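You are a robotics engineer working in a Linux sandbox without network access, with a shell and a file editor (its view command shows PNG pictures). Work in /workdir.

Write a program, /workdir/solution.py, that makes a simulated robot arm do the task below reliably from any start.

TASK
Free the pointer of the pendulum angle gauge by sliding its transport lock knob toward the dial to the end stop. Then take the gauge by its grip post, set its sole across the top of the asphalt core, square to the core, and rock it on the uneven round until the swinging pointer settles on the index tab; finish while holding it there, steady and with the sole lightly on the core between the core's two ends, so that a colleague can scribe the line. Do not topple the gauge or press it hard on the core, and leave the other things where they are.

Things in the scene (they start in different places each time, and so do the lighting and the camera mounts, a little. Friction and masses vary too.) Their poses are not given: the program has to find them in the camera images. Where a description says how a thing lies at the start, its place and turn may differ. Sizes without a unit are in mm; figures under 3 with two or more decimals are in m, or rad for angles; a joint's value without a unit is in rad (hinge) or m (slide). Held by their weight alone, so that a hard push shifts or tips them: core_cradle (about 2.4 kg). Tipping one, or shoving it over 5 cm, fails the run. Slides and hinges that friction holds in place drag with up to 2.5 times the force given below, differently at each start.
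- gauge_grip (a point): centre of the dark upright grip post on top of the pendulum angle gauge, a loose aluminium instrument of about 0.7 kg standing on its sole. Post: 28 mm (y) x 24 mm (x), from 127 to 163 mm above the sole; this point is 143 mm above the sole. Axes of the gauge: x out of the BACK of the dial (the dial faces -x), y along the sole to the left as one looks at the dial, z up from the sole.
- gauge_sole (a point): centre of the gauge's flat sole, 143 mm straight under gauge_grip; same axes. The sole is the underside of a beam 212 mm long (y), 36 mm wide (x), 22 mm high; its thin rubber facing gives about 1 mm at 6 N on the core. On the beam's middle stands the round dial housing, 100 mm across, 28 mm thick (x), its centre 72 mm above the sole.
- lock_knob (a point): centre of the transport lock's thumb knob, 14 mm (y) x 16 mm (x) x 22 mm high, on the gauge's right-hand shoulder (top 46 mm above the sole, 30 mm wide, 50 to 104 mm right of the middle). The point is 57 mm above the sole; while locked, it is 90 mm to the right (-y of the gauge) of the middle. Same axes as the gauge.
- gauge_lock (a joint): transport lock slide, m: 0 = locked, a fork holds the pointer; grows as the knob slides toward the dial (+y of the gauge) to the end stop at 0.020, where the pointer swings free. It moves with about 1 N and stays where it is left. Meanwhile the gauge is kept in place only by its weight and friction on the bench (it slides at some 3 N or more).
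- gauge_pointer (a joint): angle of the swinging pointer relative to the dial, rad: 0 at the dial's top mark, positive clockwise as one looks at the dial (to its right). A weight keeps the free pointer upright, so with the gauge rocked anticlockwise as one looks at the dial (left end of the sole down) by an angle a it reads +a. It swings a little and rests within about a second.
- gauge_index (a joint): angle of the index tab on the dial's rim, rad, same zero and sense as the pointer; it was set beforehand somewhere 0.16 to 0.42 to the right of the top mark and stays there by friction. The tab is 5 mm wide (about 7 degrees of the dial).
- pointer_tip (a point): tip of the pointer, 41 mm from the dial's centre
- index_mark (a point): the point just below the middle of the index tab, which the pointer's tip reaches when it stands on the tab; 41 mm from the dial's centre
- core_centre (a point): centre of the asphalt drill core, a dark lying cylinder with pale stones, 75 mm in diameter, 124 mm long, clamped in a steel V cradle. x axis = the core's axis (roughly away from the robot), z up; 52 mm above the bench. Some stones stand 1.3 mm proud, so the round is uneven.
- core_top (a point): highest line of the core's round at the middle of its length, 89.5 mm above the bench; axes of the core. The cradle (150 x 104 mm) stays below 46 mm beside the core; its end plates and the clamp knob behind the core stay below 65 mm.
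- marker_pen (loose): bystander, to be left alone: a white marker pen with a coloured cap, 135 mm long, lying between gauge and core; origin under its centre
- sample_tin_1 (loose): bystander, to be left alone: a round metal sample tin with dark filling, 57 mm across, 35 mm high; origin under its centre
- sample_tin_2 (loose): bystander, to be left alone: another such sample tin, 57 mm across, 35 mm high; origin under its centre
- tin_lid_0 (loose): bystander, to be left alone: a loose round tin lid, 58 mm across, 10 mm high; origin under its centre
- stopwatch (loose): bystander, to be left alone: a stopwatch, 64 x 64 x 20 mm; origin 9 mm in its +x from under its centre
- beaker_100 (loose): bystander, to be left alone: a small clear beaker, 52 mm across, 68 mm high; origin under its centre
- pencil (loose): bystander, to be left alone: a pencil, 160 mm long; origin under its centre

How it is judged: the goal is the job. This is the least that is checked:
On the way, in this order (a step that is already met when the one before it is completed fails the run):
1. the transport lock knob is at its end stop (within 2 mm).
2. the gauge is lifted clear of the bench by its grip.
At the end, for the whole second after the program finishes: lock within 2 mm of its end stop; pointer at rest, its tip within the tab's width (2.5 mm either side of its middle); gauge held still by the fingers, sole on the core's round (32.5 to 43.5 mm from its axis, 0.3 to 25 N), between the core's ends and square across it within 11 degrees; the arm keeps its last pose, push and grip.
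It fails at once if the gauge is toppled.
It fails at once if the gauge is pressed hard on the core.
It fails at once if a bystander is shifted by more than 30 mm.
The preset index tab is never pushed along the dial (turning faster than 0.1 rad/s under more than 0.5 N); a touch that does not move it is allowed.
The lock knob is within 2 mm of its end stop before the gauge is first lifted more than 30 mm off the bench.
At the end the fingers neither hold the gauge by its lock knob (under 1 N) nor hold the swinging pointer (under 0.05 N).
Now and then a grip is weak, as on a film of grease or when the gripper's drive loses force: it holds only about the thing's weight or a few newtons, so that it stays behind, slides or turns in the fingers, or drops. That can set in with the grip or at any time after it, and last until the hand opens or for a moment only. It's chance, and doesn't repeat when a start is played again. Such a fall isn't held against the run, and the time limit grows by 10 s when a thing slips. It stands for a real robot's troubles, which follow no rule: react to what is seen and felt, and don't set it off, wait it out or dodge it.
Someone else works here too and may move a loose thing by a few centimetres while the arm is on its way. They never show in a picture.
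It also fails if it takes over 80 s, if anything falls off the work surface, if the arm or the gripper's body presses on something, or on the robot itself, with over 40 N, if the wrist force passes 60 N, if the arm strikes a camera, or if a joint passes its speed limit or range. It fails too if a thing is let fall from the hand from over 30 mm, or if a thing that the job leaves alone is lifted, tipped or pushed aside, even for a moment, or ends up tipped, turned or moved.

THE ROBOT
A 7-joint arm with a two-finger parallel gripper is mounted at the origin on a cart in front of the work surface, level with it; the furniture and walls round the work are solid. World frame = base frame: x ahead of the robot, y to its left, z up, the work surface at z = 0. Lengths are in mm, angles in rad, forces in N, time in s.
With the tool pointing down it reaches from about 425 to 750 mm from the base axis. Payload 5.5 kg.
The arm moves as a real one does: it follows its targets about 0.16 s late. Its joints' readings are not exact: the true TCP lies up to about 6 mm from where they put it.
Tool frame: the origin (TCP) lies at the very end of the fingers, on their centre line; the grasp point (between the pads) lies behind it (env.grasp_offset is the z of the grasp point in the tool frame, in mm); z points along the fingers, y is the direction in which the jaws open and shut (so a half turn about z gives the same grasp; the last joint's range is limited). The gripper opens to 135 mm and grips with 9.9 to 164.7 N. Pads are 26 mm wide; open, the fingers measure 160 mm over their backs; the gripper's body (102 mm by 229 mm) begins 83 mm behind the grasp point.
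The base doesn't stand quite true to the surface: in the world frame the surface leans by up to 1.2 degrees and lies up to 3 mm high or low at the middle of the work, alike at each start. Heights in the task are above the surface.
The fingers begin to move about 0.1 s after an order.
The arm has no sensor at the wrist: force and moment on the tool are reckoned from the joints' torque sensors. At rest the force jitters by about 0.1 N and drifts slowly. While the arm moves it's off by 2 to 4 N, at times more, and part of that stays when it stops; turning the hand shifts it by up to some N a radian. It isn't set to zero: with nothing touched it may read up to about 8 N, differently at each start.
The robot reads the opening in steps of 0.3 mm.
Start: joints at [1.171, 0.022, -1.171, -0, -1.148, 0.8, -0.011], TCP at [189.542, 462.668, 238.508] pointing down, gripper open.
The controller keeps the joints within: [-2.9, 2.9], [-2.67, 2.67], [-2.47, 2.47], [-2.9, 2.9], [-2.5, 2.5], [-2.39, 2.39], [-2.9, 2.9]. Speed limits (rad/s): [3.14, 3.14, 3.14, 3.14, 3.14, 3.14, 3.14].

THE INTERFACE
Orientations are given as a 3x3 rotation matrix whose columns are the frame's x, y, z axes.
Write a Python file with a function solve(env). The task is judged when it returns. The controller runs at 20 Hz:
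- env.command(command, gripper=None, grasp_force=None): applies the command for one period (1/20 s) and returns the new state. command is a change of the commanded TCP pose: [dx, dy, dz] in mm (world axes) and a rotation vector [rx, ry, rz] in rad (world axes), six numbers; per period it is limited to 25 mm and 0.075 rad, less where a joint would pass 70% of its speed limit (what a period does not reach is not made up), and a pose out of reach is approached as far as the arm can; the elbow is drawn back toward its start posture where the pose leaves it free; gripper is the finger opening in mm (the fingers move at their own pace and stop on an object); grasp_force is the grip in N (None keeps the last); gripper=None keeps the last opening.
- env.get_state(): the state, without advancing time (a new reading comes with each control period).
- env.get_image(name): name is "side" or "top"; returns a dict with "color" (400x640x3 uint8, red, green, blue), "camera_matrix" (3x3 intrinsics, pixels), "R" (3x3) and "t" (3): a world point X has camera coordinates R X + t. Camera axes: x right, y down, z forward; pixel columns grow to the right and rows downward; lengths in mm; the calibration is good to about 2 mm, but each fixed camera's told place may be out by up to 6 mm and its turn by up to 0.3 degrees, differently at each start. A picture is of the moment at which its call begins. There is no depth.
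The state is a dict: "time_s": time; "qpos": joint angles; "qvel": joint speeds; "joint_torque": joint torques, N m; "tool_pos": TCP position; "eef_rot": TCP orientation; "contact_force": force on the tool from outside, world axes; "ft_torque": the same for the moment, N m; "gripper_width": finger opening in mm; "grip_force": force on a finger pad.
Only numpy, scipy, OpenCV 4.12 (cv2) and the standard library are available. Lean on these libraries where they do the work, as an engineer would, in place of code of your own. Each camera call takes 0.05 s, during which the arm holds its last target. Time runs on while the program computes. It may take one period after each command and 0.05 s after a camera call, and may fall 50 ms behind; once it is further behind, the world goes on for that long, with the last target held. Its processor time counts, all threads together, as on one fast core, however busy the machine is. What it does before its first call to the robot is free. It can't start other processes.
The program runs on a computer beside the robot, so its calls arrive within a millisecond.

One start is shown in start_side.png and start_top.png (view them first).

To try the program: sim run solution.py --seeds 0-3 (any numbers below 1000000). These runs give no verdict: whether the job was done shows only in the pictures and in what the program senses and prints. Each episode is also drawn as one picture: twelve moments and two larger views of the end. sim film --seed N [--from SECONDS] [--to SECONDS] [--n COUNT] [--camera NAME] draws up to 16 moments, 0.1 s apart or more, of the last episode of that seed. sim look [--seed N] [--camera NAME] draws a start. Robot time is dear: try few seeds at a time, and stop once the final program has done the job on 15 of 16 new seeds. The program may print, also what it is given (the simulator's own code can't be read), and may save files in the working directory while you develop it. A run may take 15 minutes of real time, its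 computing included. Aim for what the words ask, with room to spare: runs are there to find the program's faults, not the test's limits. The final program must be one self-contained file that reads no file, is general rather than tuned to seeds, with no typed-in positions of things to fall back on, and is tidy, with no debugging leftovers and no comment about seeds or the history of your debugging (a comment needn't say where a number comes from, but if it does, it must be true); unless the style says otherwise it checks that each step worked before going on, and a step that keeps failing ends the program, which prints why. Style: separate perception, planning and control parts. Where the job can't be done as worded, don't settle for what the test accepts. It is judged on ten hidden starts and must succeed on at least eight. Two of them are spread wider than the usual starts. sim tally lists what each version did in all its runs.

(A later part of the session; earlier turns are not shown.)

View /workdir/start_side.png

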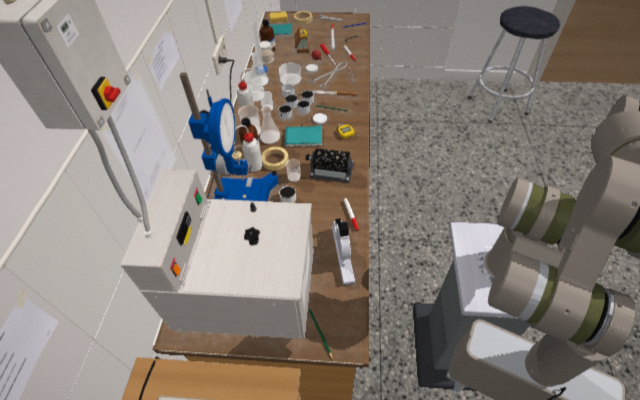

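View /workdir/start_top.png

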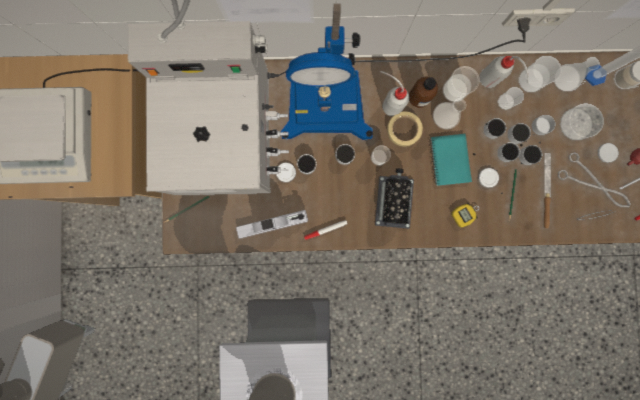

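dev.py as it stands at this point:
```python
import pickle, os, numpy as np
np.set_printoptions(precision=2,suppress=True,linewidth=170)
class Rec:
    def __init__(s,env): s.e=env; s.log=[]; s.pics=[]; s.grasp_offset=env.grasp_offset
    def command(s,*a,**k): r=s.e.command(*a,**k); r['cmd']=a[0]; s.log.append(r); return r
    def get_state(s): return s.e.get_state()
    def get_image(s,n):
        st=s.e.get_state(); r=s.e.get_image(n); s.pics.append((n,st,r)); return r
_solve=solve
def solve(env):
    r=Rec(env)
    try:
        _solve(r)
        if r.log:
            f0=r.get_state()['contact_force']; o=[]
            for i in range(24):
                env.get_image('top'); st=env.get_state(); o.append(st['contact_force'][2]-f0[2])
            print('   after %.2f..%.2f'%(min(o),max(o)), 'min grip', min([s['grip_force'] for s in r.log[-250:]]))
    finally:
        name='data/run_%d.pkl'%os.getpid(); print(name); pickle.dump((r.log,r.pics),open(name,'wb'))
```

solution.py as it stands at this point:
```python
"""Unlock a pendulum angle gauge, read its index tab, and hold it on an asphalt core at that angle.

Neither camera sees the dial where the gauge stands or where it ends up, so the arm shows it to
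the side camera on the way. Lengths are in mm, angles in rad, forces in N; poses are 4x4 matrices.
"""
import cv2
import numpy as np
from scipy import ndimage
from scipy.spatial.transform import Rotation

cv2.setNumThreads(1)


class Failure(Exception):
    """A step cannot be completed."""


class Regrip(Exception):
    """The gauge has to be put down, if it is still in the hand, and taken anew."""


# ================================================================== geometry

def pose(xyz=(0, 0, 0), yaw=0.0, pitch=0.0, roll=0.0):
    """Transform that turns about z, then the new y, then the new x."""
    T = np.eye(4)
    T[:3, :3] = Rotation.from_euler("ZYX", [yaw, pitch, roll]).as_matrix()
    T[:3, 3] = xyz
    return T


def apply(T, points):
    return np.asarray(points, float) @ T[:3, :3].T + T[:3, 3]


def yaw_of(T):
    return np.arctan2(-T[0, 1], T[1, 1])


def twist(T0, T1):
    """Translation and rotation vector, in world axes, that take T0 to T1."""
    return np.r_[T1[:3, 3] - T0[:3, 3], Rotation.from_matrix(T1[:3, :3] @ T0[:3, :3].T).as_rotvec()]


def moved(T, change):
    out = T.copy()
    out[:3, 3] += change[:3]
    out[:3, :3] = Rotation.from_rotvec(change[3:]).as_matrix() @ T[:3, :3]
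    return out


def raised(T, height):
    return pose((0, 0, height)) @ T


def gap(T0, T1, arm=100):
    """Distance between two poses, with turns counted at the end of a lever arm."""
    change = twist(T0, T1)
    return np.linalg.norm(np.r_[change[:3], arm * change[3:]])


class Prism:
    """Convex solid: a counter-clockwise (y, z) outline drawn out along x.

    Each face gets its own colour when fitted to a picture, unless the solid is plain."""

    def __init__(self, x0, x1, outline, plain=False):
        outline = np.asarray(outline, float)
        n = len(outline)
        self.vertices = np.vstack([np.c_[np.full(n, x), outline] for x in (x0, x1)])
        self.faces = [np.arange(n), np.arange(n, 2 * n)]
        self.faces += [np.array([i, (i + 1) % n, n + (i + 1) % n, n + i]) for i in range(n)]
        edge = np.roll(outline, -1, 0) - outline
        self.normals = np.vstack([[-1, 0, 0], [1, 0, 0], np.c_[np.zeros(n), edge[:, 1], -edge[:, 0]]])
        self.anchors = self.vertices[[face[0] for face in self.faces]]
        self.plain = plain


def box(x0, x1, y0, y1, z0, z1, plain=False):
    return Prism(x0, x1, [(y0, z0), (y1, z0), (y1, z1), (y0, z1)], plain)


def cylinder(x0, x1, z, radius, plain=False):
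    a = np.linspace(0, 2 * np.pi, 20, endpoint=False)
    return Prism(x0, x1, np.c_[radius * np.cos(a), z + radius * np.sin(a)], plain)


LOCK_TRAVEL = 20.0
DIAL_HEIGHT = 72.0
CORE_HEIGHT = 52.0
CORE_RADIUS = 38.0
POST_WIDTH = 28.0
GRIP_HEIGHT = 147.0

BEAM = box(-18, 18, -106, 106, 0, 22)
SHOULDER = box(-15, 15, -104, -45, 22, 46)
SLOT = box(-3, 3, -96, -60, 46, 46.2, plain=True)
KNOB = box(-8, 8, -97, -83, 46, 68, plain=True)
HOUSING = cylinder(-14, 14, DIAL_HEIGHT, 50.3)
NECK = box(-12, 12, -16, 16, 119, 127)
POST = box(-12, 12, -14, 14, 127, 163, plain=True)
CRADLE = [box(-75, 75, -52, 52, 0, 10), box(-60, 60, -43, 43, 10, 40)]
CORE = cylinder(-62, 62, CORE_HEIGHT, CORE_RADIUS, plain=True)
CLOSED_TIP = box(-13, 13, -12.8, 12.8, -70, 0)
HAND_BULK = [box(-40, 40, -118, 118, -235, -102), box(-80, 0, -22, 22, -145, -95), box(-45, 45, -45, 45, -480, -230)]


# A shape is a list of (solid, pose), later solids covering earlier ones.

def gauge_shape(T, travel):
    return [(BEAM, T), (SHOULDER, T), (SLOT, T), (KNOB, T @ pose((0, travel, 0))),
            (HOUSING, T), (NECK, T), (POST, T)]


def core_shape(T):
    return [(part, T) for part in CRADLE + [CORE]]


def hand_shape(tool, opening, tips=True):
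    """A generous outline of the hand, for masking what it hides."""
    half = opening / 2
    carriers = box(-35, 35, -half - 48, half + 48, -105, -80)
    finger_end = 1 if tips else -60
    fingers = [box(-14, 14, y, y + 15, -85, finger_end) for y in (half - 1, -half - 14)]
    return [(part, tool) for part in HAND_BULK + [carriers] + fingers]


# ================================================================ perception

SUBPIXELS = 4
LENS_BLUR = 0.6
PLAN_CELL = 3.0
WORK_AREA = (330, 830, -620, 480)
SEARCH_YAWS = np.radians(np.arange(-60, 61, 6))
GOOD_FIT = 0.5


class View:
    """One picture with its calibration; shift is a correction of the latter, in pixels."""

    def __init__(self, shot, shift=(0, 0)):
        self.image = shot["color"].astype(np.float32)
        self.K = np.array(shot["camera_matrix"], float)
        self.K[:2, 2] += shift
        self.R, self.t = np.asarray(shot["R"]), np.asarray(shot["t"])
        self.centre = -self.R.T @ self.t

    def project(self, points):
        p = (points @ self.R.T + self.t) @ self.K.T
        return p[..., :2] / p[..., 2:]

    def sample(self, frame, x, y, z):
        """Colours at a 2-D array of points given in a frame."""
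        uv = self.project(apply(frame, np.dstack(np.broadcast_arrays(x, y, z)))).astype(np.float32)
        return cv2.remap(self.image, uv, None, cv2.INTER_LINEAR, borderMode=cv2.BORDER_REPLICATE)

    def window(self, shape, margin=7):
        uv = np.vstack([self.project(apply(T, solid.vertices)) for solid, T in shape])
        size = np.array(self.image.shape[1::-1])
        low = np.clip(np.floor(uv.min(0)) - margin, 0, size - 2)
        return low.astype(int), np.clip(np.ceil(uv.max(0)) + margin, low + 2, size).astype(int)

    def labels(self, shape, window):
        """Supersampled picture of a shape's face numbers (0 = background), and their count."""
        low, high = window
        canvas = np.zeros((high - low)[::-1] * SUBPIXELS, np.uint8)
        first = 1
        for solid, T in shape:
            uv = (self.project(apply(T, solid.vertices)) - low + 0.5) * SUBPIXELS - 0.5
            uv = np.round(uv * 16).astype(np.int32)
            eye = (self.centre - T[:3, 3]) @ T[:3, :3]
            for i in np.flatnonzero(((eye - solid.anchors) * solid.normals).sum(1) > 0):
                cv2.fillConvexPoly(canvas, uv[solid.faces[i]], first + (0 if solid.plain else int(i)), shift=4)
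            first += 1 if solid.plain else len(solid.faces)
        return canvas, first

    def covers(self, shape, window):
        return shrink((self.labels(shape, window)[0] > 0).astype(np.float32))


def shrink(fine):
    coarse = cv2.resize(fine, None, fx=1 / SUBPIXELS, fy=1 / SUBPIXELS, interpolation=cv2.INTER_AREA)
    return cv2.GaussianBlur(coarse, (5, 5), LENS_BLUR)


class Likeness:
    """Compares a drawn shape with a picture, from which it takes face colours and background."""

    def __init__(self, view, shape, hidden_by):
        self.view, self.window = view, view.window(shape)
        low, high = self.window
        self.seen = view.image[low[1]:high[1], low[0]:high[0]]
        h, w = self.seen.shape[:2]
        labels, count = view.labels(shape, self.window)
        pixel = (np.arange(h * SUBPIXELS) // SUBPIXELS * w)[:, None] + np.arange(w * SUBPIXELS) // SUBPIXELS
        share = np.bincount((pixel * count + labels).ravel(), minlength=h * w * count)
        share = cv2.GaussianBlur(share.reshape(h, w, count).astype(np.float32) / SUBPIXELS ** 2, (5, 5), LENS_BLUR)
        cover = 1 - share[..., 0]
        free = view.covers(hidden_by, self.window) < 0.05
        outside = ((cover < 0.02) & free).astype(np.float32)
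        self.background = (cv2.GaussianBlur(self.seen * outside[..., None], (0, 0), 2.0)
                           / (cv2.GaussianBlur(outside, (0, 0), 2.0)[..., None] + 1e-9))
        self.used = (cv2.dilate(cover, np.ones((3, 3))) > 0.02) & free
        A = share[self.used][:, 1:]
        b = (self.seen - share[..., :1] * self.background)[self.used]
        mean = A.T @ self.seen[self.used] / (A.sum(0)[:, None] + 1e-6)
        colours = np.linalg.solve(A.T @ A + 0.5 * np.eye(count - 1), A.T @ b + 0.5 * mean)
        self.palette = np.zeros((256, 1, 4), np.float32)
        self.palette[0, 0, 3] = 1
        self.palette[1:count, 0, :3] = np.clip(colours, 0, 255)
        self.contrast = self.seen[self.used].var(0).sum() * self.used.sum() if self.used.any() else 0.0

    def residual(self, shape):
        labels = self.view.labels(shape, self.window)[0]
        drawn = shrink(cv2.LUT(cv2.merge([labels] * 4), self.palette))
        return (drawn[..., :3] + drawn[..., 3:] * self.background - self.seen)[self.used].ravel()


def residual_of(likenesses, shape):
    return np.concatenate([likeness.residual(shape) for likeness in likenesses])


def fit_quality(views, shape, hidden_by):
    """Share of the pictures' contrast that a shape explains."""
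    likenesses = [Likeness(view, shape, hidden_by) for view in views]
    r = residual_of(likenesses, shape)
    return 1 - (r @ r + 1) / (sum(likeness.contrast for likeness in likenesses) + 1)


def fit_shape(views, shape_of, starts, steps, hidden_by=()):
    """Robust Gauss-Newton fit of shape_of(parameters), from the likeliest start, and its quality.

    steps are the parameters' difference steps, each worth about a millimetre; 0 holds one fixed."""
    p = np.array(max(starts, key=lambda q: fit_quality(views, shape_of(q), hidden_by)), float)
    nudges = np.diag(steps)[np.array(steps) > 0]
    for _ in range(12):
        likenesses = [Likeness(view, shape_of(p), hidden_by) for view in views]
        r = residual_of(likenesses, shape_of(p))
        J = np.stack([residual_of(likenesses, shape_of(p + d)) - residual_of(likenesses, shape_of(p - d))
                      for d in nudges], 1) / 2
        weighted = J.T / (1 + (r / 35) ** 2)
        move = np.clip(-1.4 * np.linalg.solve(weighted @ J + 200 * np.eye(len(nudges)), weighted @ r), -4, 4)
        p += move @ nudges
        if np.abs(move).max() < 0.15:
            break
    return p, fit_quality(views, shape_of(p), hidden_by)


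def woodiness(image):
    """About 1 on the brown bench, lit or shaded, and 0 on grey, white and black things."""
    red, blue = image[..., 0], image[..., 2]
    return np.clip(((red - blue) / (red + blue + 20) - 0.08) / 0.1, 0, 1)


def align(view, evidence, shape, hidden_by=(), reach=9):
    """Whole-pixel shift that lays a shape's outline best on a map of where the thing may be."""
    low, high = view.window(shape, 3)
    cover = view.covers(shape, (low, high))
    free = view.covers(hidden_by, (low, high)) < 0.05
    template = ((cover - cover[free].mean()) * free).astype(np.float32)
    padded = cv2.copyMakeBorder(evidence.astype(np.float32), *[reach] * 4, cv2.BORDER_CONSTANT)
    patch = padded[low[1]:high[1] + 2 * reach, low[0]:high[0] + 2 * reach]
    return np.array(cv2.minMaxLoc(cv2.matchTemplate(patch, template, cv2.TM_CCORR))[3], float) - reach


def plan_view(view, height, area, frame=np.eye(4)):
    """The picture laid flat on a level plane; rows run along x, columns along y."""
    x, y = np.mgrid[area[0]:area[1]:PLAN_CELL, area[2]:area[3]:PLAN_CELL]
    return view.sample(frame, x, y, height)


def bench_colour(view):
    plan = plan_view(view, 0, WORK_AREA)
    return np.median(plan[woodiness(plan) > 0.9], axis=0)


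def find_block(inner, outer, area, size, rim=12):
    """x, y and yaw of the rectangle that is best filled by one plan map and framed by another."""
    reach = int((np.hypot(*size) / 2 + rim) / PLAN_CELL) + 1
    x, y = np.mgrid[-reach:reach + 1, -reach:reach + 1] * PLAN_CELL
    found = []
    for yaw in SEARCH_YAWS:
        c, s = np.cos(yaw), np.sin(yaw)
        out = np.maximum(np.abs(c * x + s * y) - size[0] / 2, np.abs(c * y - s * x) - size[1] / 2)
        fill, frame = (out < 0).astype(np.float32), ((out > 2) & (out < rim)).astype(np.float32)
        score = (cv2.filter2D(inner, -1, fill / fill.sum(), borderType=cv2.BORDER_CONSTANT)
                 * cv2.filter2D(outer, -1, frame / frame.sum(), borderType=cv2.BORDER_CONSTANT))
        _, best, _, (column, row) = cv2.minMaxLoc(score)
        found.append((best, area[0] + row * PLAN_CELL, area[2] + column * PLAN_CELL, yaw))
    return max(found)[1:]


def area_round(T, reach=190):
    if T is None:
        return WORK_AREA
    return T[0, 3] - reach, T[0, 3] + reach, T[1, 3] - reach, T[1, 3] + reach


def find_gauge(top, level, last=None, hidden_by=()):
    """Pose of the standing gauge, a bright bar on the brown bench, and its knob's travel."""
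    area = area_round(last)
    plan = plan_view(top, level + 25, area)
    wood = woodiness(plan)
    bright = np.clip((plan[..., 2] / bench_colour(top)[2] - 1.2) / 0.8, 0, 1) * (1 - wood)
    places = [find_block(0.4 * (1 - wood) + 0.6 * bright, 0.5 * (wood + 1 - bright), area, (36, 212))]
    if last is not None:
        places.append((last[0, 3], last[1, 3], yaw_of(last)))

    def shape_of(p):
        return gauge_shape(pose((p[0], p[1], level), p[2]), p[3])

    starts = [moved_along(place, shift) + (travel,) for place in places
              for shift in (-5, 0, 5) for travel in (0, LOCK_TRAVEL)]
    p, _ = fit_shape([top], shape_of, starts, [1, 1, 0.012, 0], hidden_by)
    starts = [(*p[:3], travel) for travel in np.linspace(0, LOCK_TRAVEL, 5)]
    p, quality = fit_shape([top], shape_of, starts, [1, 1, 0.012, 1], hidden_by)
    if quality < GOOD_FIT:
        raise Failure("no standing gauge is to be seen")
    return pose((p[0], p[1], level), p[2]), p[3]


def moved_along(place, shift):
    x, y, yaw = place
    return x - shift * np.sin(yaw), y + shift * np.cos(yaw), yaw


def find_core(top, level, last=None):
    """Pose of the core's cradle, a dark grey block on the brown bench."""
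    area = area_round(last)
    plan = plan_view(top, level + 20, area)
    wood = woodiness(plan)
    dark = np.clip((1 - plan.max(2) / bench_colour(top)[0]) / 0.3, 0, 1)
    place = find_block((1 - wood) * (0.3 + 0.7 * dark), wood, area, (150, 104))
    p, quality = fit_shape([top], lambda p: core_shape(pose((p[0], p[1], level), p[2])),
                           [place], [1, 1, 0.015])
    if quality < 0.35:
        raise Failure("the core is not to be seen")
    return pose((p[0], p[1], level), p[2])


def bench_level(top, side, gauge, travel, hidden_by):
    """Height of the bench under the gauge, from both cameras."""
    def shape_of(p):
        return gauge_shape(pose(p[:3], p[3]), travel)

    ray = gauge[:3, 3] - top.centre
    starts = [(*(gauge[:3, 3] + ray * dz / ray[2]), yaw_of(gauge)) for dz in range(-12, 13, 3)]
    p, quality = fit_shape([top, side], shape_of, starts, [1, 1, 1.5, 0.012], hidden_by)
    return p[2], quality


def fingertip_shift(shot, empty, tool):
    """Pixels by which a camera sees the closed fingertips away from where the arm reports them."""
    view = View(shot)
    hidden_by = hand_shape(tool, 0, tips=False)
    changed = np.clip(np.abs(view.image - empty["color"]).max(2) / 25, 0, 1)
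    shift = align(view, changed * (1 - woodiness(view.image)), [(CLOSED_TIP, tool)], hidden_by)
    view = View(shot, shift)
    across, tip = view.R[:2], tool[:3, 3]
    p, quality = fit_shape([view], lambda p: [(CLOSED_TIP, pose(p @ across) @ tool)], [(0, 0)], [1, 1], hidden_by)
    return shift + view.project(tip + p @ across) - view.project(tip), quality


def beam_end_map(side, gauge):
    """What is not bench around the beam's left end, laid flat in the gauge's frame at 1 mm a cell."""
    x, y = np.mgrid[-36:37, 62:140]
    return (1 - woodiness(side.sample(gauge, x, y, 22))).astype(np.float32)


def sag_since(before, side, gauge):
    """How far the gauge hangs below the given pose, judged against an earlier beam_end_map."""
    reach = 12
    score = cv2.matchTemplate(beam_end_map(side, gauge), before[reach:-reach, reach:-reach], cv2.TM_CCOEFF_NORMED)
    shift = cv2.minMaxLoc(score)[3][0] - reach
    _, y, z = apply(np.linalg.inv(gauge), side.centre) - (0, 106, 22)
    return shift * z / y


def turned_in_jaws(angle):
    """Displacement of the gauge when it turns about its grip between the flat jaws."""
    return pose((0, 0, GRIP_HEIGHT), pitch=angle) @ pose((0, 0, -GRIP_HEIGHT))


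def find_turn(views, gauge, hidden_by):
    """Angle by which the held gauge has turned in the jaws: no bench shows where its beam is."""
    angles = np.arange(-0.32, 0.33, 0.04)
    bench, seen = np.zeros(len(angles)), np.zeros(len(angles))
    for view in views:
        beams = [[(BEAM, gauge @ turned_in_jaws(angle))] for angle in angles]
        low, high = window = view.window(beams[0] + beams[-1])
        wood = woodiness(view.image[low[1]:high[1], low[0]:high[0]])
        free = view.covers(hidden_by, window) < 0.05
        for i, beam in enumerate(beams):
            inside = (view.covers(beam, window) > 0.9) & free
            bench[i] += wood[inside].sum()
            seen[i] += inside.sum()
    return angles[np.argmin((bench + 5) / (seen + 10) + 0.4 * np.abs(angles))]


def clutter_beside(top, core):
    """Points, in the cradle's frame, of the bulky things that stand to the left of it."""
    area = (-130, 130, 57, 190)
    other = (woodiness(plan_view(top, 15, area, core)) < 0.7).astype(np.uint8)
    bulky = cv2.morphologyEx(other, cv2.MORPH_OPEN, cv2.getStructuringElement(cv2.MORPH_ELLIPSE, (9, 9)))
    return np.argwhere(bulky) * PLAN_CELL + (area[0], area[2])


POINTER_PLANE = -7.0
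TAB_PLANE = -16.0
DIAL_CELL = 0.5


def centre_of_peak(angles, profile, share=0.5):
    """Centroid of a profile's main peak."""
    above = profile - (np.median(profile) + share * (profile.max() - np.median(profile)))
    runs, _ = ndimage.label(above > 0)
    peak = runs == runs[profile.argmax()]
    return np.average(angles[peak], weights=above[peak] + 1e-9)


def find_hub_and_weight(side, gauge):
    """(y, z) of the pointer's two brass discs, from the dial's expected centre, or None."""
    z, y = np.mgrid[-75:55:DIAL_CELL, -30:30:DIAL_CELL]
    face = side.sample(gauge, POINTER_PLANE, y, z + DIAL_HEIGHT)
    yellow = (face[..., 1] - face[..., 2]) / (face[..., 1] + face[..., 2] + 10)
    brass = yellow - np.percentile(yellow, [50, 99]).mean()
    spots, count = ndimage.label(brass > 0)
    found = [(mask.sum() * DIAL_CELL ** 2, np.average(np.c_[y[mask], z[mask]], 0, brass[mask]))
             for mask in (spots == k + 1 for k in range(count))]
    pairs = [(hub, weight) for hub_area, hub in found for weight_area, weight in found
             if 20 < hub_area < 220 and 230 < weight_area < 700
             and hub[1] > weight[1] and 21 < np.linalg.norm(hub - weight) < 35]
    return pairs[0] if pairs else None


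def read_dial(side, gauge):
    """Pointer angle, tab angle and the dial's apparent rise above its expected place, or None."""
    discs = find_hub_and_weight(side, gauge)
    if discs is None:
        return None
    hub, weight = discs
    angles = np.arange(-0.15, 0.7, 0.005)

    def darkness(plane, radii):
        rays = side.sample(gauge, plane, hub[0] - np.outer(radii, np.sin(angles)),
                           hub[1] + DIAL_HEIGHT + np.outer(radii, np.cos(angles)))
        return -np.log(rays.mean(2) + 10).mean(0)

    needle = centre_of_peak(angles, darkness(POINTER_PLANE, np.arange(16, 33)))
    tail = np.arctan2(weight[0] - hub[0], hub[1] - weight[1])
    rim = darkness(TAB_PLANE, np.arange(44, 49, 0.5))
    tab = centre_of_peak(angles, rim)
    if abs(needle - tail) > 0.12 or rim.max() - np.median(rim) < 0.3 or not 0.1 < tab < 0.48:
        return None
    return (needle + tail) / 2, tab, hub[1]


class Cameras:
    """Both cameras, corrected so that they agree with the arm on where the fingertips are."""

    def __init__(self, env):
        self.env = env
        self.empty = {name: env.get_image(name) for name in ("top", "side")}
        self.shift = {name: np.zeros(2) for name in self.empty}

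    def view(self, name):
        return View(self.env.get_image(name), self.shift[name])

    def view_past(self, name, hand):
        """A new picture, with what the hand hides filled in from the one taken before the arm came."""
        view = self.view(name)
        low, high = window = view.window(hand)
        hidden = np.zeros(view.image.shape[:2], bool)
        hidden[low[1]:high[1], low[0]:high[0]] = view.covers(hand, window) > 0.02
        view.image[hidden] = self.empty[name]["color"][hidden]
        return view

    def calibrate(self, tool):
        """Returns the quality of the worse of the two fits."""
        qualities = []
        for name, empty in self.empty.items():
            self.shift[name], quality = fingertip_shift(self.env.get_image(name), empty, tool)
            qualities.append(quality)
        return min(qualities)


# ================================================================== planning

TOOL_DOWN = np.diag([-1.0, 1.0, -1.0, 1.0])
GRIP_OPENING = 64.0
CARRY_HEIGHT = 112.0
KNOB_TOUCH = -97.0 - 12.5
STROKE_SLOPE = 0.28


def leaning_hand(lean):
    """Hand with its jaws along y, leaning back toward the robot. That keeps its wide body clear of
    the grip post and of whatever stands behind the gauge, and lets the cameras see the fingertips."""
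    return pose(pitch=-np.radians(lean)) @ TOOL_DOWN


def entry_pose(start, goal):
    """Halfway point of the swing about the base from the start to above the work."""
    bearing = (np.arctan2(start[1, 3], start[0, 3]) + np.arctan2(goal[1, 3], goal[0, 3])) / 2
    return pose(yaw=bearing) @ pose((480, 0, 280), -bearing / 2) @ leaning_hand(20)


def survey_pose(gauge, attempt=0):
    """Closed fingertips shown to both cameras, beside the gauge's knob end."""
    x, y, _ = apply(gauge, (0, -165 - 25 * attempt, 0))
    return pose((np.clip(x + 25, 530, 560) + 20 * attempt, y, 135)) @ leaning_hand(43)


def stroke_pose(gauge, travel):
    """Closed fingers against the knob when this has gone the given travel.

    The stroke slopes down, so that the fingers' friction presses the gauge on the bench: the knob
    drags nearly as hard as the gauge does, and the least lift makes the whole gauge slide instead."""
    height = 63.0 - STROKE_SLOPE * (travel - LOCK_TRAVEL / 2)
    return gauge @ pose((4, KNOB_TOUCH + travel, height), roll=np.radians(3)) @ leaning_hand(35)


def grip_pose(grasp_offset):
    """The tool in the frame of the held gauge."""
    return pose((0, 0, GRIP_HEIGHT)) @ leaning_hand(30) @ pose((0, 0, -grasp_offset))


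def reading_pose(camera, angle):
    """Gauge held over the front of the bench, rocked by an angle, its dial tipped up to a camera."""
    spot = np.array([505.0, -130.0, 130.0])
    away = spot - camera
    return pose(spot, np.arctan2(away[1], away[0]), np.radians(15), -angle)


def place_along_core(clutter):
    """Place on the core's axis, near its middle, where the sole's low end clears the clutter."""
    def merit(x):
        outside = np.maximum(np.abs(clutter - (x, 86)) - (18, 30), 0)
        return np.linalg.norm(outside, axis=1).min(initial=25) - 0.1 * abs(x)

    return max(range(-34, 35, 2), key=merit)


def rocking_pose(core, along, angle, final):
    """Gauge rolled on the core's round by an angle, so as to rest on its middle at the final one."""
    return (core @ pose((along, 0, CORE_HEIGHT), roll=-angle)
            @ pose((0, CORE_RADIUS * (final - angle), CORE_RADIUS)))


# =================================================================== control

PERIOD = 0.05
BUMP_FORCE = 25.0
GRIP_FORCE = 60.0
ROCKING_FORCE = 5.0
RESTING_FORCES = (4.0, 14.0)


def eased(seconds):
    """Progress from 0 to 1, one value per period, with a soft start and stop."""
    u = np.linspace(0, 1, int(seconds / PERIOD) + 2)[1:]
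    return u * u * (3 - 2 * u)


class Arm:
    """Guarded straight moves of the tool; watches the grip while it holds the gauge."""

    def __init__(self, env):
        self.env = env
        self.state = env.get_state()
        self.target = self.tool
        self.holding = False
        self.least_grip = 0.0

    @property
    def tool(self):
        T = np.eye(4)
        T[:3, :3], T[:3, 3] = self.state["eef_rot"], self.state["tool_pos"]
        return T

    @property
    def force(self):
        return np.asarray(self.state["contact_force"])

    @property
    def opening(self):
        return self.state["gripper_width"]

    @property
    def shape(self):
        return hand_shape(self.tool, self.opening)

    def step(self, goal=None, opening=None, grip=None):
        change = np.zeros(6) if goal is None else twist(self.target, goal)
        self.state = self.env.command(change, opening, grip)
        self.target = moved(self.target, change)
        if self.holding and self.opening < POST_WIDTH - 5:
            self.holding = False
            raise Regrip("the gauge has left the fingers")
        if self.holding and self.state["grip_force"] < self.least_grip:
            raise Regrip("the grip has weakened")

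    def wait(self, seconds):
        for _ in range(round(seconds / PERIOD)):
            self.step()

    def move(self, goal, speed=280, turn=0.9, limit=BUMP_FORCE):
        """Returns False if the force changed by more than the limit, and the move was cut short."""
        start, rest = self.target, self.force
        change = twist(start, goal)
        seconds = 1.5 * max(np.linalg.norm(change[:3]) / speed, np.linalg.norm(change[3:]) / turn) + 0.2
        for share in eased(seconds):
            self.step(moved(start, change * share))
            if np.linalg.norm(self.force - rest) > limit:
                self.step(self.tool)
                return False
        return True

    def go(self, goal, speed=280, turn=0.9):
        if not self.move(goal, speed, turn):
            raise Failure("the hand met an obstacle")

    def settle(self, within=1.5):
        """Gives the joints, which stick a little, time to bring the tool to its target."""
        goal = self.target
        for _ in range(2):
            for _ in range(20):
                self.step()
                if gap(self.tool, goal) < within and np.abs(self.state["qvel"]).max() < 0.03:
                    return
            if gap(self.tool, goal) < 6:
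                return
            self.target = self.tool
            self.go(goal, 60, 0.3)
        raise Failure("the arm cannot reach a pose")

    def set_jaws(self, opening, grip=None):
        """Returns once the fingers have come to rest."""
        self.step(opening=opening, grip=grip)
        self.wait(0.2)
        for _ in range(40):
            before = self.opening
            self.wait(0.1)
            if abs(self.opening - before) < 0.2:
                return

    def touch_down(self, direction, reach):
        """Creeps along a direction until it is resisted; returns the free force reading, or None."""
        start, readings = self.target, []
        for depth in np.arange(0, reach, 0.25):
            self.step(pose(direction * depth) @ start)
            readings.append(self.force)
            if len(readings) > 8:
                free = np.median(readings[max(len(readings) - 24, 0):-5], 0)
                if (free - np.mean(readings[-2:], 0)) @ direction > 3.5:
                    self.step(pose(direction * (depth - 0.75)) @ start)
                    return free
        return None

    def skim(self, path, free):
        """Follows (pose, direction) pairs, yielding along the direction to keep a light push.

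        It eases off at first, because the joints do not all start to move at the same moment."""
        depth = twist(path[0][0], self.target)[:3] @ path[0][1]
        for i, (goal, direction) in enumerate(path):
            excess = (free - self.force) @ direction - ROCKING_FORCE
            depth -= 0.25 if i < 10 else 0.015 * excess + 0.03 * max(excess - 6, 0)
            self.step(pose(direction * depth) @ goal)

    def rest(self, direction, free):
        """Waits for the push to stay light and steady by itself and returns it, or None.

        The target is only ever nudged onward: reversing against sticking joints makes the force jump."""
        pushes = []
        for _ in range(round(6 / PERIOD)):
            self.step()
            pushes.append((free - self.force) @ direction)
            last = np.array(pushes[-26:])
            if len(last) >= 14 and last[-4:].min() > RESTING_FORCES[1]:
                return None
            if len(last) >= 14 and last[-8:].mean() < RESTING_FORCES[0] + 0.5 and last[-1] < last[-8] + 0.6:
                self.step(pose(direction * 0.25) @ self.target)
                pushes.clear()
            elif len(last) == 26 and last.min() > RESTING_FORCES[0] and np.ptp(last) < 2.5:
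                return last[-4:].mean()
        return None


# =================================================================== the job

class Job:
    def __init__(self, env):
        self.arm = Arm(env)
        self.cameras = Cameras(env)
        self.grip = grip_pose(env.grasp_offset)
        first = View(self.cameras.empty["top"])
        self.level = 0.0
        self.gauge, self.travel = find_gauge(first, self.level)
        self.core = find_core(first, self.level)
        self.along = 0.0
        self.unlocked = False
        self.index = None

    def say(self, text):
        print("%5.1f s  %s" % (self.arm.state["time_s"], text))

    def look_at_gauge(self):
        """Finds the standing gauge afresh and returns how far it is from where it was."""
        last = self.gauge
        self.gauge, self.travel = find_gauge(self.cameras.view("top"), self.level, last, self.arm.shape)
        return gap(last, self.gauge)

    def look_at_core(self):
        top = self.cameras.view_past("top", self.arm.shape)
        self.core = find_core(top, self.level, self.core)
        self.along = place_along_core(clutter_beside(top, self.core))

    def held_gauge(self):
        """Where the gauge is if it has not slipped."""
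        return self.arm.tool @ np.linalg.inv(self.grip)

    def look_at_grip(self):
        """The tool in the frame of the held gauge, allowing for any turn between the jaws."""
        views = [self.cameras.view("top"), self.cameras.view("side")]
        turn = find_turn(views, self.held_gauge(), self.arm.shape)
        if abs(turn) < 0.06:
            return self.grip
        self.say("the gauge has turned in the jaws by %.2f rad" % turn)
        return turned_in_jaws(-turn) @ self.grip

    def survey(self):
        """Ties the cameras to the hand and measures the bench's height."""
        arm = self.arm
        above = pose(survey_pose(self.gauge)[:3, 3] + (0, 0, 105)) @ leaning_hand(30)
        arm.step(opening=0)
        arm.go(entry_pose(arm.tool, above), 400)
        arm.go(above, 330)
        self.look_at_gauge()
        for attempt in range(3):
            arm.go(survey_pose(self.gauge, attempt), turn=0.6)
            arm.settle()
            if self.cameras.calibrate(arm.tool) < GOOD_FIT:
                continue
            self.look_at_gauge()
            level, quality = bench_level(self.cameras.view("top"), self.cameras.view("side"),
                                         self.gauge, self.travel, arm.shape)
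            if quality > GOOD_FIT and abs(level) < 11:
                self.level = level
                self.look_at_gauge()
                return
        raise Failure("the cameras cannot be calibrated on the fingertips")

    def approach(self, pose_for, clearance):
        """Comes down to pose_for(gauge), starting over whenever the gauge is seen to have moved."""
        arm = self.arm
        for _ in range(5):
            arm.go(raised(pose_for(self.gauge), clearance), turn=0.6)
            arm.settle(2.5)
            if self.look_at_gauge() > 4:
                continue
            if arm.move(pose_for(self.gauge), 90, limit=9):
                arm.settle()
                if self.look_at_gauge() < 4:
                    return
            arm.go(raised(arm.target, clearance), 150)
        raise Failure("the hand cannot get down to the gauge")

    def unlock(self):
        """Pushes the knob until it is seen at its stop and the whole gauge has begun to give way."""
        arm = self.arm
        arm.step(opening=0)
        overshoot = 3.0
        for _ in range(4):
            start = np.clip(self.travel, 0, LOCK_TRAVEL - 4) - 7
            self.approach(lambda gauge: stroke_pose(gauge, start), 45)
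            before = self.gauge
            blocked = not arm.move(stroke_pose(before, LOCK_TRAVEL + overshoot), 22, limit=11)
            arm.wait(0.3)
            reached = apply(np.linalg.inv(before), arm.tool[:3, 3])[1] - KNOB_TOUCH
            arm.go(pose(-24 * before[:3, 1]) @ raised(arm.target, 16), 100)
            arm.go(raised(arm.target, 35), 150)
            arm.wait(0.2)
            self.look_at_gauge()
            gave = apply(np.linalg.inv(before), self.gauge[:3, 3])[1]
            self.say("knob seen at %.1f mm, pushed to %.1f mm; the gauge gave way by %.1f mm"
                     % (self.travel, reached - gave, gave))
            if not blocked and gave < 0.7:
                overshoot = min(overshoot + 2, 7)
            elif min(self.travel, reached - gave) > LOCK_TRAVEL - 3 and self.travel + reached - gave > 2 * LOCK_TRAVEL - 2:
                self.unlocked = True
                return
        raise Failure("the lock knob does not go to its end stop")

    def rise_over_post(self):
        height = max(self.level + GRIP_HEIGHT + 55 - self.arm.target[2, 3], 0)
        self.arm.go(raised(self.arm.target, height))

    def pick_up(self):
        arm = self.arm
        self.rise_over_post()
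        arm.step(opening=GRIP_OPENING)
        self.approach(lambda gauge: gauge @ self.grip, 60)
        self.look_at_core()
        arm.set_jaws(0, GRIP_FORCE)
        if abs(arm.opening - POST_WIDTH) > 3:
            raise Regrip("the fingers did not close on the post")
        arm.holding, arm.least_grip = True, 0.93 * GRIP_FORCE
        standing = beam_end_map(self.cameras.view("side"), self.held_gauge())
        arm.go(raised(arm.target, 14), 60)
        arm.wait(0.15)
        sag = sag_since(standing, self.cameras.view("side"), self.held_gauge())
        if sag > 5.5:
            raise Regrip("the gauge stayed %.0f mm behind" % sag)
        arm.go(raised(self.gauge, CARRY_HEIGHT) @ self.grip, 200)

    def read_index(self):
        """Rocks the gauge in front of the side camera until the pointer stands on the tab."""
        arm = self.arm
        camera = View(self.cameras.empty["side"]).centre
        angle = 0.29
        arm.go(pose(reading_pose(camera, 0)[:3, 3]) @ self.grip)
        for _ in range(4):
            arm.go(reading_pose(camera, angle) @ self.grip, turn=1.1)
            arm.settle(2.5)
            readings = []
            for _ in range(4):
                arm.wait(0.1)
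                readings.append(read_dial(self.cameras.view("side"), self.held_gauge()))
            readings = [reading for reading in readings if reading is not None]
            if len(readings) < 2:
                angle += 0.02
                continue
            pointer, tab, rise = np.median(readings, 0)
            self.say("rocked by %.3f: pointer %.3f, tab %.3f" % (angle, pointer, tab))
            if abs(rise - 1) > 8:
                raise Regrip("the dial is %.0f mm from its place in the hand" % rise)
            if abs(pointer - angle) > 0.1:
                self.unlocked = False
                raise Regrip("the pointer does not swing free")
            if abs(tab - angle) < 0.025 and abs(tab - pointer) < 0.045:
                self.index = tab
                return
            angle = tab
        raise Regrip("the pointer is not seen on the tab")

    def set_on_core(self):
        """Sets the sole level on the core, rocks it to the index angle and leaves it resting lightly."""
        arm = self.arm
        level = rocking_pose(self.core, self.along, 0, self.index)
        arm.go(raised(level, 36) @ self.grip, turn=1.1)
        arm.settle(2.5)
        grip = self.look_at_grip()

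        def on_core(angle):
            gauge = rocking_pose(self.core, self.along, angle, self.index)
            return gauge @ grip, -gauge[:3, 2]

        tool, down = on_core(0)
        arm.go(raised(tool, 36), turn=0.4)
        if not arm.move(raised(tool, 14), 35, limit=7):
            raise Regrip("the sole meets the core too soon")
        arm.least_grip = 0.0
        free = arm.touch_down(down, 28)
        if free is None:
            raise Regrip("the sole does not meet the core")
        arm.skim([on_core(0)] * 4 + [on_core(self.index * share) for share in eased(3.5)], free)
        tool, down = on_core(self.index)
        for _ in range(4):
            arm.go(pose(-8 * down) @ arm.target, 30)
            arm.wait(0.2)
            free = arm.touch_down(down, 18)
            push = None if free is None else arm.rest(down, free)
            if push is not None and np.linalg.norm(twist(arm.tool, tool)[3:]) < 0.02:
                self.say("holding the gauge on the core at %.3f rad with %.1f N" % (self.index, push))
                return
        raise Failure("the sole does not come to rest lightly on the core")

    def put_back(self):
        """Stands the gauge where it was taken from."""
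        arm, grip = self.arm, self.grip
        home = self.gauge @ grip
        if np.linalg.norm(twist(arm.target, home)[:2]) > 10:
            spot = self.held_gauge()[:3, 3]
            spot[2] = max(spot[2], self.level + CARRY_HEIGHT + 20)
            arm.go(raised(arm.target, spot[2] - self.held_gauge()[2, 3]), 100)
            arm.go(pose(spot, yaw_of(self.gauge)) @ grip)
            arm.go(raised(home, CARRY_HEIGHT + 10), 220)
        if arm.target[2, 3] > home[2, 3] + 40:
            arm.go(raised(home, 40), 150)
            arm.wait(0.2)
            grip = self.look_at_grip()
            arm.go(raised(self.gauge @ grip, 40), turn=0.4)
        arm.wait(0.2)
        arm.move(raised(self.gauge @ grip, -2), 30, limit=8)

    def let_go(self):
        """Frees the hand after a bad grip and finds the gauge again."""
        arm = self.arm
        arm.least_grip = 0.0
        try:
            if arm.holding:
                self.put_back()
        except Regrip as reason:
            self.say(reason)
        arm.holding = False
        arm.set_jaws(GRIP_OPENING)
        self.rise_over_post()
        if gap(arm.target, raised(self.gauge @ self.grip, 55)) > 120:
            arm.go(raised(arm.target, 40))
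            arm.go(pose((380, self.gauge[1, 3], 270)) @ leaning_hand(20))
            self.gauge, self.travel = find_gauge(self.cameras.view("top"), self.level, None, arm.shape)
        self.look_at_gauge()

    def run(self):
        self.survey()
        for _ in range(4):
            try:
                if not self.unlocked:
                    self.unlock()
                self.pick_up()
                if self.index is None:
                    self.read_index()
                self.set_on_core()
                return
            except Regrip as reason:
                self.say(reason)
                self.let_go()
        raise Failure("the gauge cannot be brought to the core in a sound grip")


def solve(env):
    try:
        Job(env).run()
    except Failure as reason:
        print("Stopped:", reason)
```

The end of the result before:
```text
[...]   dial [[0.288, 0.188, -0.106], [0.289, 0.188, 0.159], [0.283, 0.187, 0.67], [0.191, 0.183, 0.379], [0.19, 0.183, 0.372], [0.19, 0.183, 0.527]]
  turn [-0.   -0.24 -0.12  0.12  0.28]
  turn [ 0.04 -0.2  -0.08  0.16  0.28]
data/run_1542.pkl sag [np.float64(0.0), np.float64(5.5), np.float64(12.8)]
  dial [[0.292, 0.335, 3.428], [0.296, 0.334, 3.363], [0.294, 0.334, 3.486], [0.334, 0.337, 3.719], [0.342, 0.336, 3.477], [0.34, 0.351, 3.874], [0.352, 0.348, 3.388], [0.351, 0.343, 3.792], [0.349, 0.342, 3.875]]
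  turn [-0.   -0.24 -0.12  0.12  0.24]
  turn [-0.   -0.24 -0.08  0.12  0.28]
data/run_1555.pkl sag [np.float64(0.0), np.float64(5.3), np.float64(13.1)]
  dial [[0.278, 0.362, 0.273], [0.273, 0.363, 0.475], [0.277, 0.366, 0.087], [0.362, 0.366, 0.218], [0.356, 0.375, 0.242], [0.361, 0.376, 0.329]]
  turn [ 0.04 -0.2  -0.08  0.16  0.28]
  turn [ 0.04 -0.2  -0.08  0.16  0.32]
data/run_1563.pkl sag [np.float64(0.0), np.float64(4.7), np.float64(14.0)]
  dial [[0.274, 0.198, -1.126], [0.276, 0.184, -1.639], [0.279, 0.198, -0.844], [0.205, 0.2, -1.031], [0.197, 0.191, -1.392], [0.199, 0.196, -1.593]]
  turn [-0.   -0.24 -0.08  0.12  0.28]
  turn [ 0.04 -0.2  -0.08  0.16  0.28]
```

```bash
cd /workdir; sed -i 's/if abs(turn) < 0.06/if abs(turn) < 0.1/' solution.py; cat > dev.py <<'E'

import pickle, os
np.set_printoptions(precision=2,suppress=True,linewidth=170)
FAULT=None
class Rec:
    def __init__(s,env): s.e=env; s.log=[]; s.pics=[]; s.grasp_offset=env.grasp_offset; s.n=0
    def command(s,c,g=None,f=None):
        if FAULT and (s.n or (s.log and s.log[-1]['grip_force']>50)):
            s.n+=1
            if s.n==FAULT[0]: g,f=FAULT[2],FAULT[3]
            if s.n==FAULT[0]+FAULT[1] and g is None: g,f=0,60
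        r=s.e.command(c,g,f); r['cmd']=c; s.log.append(r); return r
    def get_state(s): return s.e.get_state()
    def get_image(s,n):
        st=s.e.get_state(); r=s.e.get_image(n); s.pics.append((n,st,r)); return r
_solve=solve; _init=Job.__init__; JOB=[]
def init(self,env): JOB.append(self); _init(self,env)
Job.__init__=init
_td=Arm.touch_down
def td(self,d,r):
    f=_td(self,d,r); JOB.append((len(self.env.log),f,self.tool[2,3])); return f
Arm.touch_down=td
def solve(env):
    r=Rec(env)
    try:
        _solve(r); j=JOB[0]
        f0=r.get_state()['contact_force']; o=[]
        for i in range(24):
            env.get_image('top'); o.append(env.get_state()['contact_force'][2]-f0[2])
        print('   gauge',j.gauge[:3,3],'%.2f'%yaw_of(j.gauge),'core',j.core[:2,3],'%.2f'%yaw_of(j.core),'along',j.along,'after %.1f..%.1f'%(min(o),max(o)))
        if len(JOB)>1 and JOB[1][1] is not None: print('   touches',len(JOB)-1,'h %.1f'%(JOB[1][2]-j.level-90-137),'peak %.1f'%(max(s['contact_force'][2] for s in r.log[JOB[1][0]:])-JOB[1][1][2]))
    finally:
        name='data/run_%d.pkl'%os.getpid(); print('   '+name); pickle.dump((r.log,r.pics),open(name,'wb')); pickle.dump((JOB[0].cameras.shift,JOB[0].core,JOB[0].along,JOB[0].index),open(name+'.j','wb'))
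E
cat solution.py dev.py > r.py; sim run r.py --seeds 9-16 | grep -v drawn
```

```text
seed 9: ran (11.83 s, 0.63 s of it while the program computed)
  peaks (forces smoothed over 0.04 s; joint_speed as a share of its limit): {'wrist_N': 26.01, 'joint_speed': 0.31}; upsets: ['angle_gauge was moved 22 mm at 6.6 s']
  printed:
    Stopped: the hand met an obstacle
       gauge [465.41 -55.07  -1.37] -0.08 core [ 582.5  -361.19] 0.10 along 0.0 after -0.9..0.7
       data/run_1735.pkl
seed 10: ran (69.67 s, 3.87 s of it while the program computed)
  peaks (forces smoothed over 0.04 s; joint_speed as a share of its limit): {'wrist_N': 11.14, 'joint_speed': 0.56}
  printed:
     13.7 s  knob seen at 18.4 mm, pushed to 18.8 mm; the gauge gave way by 4.5 mm
     19.5 s  knob seen at 18.4 mm, pushed to 19.3 mm; the gauge gave way by 4.1 mm
     25.3 s  knob seen at 17.3 mm, pushed to 18.9 mm; the gauge gave way by 4.4 mm
     31.1 s  knob seen at 18.6 mm, pushed to 19.5 mm; the gauge gave way by 3.9 mm
     35.7 s  the grip has weakened
     46.8 s  rocked by 0.290: pointer 0.275, tab 0.267
     67.1 s  holding the gauge on the core at 0.267 rad with 13.9 N
       gauge [526.45  23.94  -4.43] -0.38 core [ 515.25 -349.97] 0.07 along 0 after -0.1..0.2
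       touches 3 h 5.1 peak 12.9
       data/run_1730.pkl
seed 11: ran (42.0 s, 1.25 s of it while the program computed)
  peaks (forces smoothed over 0.04 s; joint_speed as a share of its limit): {'wrist_N': 8.72, 'joint_speed': 0.48}
  printed:
     12.4 s  knob seen at 21.6 mm, pushed to 21.3 mm; the gauge gave way by 2.0 mm
     22.9 s  rocked by 0.290: pointer 0.286, tab 0.196
     24.2 s  rocked by 0.196: pointer 0.187, tab 0.197
     39.4 s  holding the gauge on the core at 0.197 rad with 12.2 N
       gauge [519.18  71.26  -1.57] 0.09 core [ 535.54 -409.29] -0.39 along 0 after -0.1..0.1
       touches 2 h 4.3 peak 10.2
       data/run_1732.pkl
seed 12: ran (40.01 s, 1.01 s of it while the program computed)
  peaks (forces smoothed over 0.04 s; joint_speed as a share of its limit): {'wrist_N': 7.25, 'joint_speed': 0.46}
  printed:
     11.8 s  knob seen at 23.8 mm, pushed to 19.6 mm; the gauge gave way by 3.5 mm
     22.9 s  rocked by 0.290: pointer 0.279, tab 0.387
     24.1 s  rocked by 0.387: pointer 0.383, tab 0.394
     37.5 s  holding the gauge on the core at 0.394 rad with 7.1 N
       gauge [486.95 175.93  -4.16] -0.06 core [ 533.41 -383.79] -0.34 along 0 after -0.0..3.3
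       touches 2 h 5.4 peak 9.0
       data/run_1731.pkl
seed 13: ran (41.18 s, 1.38 s of it while the program computed)
  peaks (forces smoothed over 0.04 s; joint_speed as a share of its limit): {'wrist_N': 9.47, 'joint_speed': 0.5}; upsets: ['angle_gauge was moved 32 mm at 3.2 s']
  printed:
     12.6 s  knob seen at 18.1 mm, pushed to 20.0 mm; the gauge gave way by 3.1 mm
     23.2 s  rocked by 0.290: pointer 0.274, tab 0.300
     38.7 s  holding the gauge on the core at 0.300 rad with 14.0 N
       gauge [487.28  69.6   -2.13] 0.12 core [ 531.12 -344.69] 0.01 along 0 after -1.3..0.1
       touches 2 h 3.8 peak 10.7
       data/run_1763.pkl
seed 14: ran (51.46 s, 0.91 s of it while the program computed)
  peaks (forces smoothed over 0.04 s; joint_speed as a share of its limit): {'wrist_N': 9.91, 'joint_speed': 0.51}
  printed:
     12.7 s  knob seen at 19.5 mm, pushed to 19.8 mm; the gauge gave way by 3.3 mm
     22.7 s  rocked by 0.290: pointer 0.278, tab 0.277
     48.9 s  holding the gauge on the core at 0.277 rad with 8.6 N
       gauge [459.91 -61.45  -3.92] 0.03 core [ 512.81 -351.46] -0.00 along 0 after -0.2..0.1
       touches 4 h 2.5 peak 12.5
       data/run_1771.pkl
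seed 15: ran (44.08 s, 1.27 s of it while the program computed)
  peaks (forces smoothed over 0.04 s; joint_speed as a share of its limit): {'wrist_N': 7.12, 'joint_speed': 0.53}
  printed:
     13.8 s  knob seen at 21.7 mm, pushed to 20.7 mm; the gauge gave way by 2.6 mm
     24.2 s  rocked by 0.290: pointer 0.282, tab 0.276
     41.6 s  holding the gauge on the core at 0.276 rad with 13.8 N
       gauge [533.81  48.64  -5.18] -0.28 core [ 528.82 -293.63] -0.21 along 0 after -0.2..0.1
       touches 2 h 4.7 peak 12.8
       data/run_1780.pkl
seed 16: ran (42.69 s, 1.09 s of it while the program computed)
  peaks (forces smoothed over 0.04 s; joint_speed as a share of its limit): {'wrist_N': 9.16, 'joint_speed': 0.49}; upsets: ['angle_gauge was moved 20 mm at 3.3 s']
  printed:
     12.3 s  knob seen at 20.1 mm, pushed to 21.2 mm; the gauge gave way by 1.9 mm
     22.9 s  rocked by 0.290: pointer 0.286, tab 0.181
     24.2 s  rocked by 0.181: pointer 0.176, tab 0.179
     40.2 s  holding the gauge on the core at 0.179 rad with 13.7 N
       gauge [535.03 108.15  -3.18] 0.06 core [ 551.84 -329.28] 0.07 along 0 after -0.1..0.4
       touches 2 h 4.3 peak 13.0
       data/run_1788.pkl
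8 run
```

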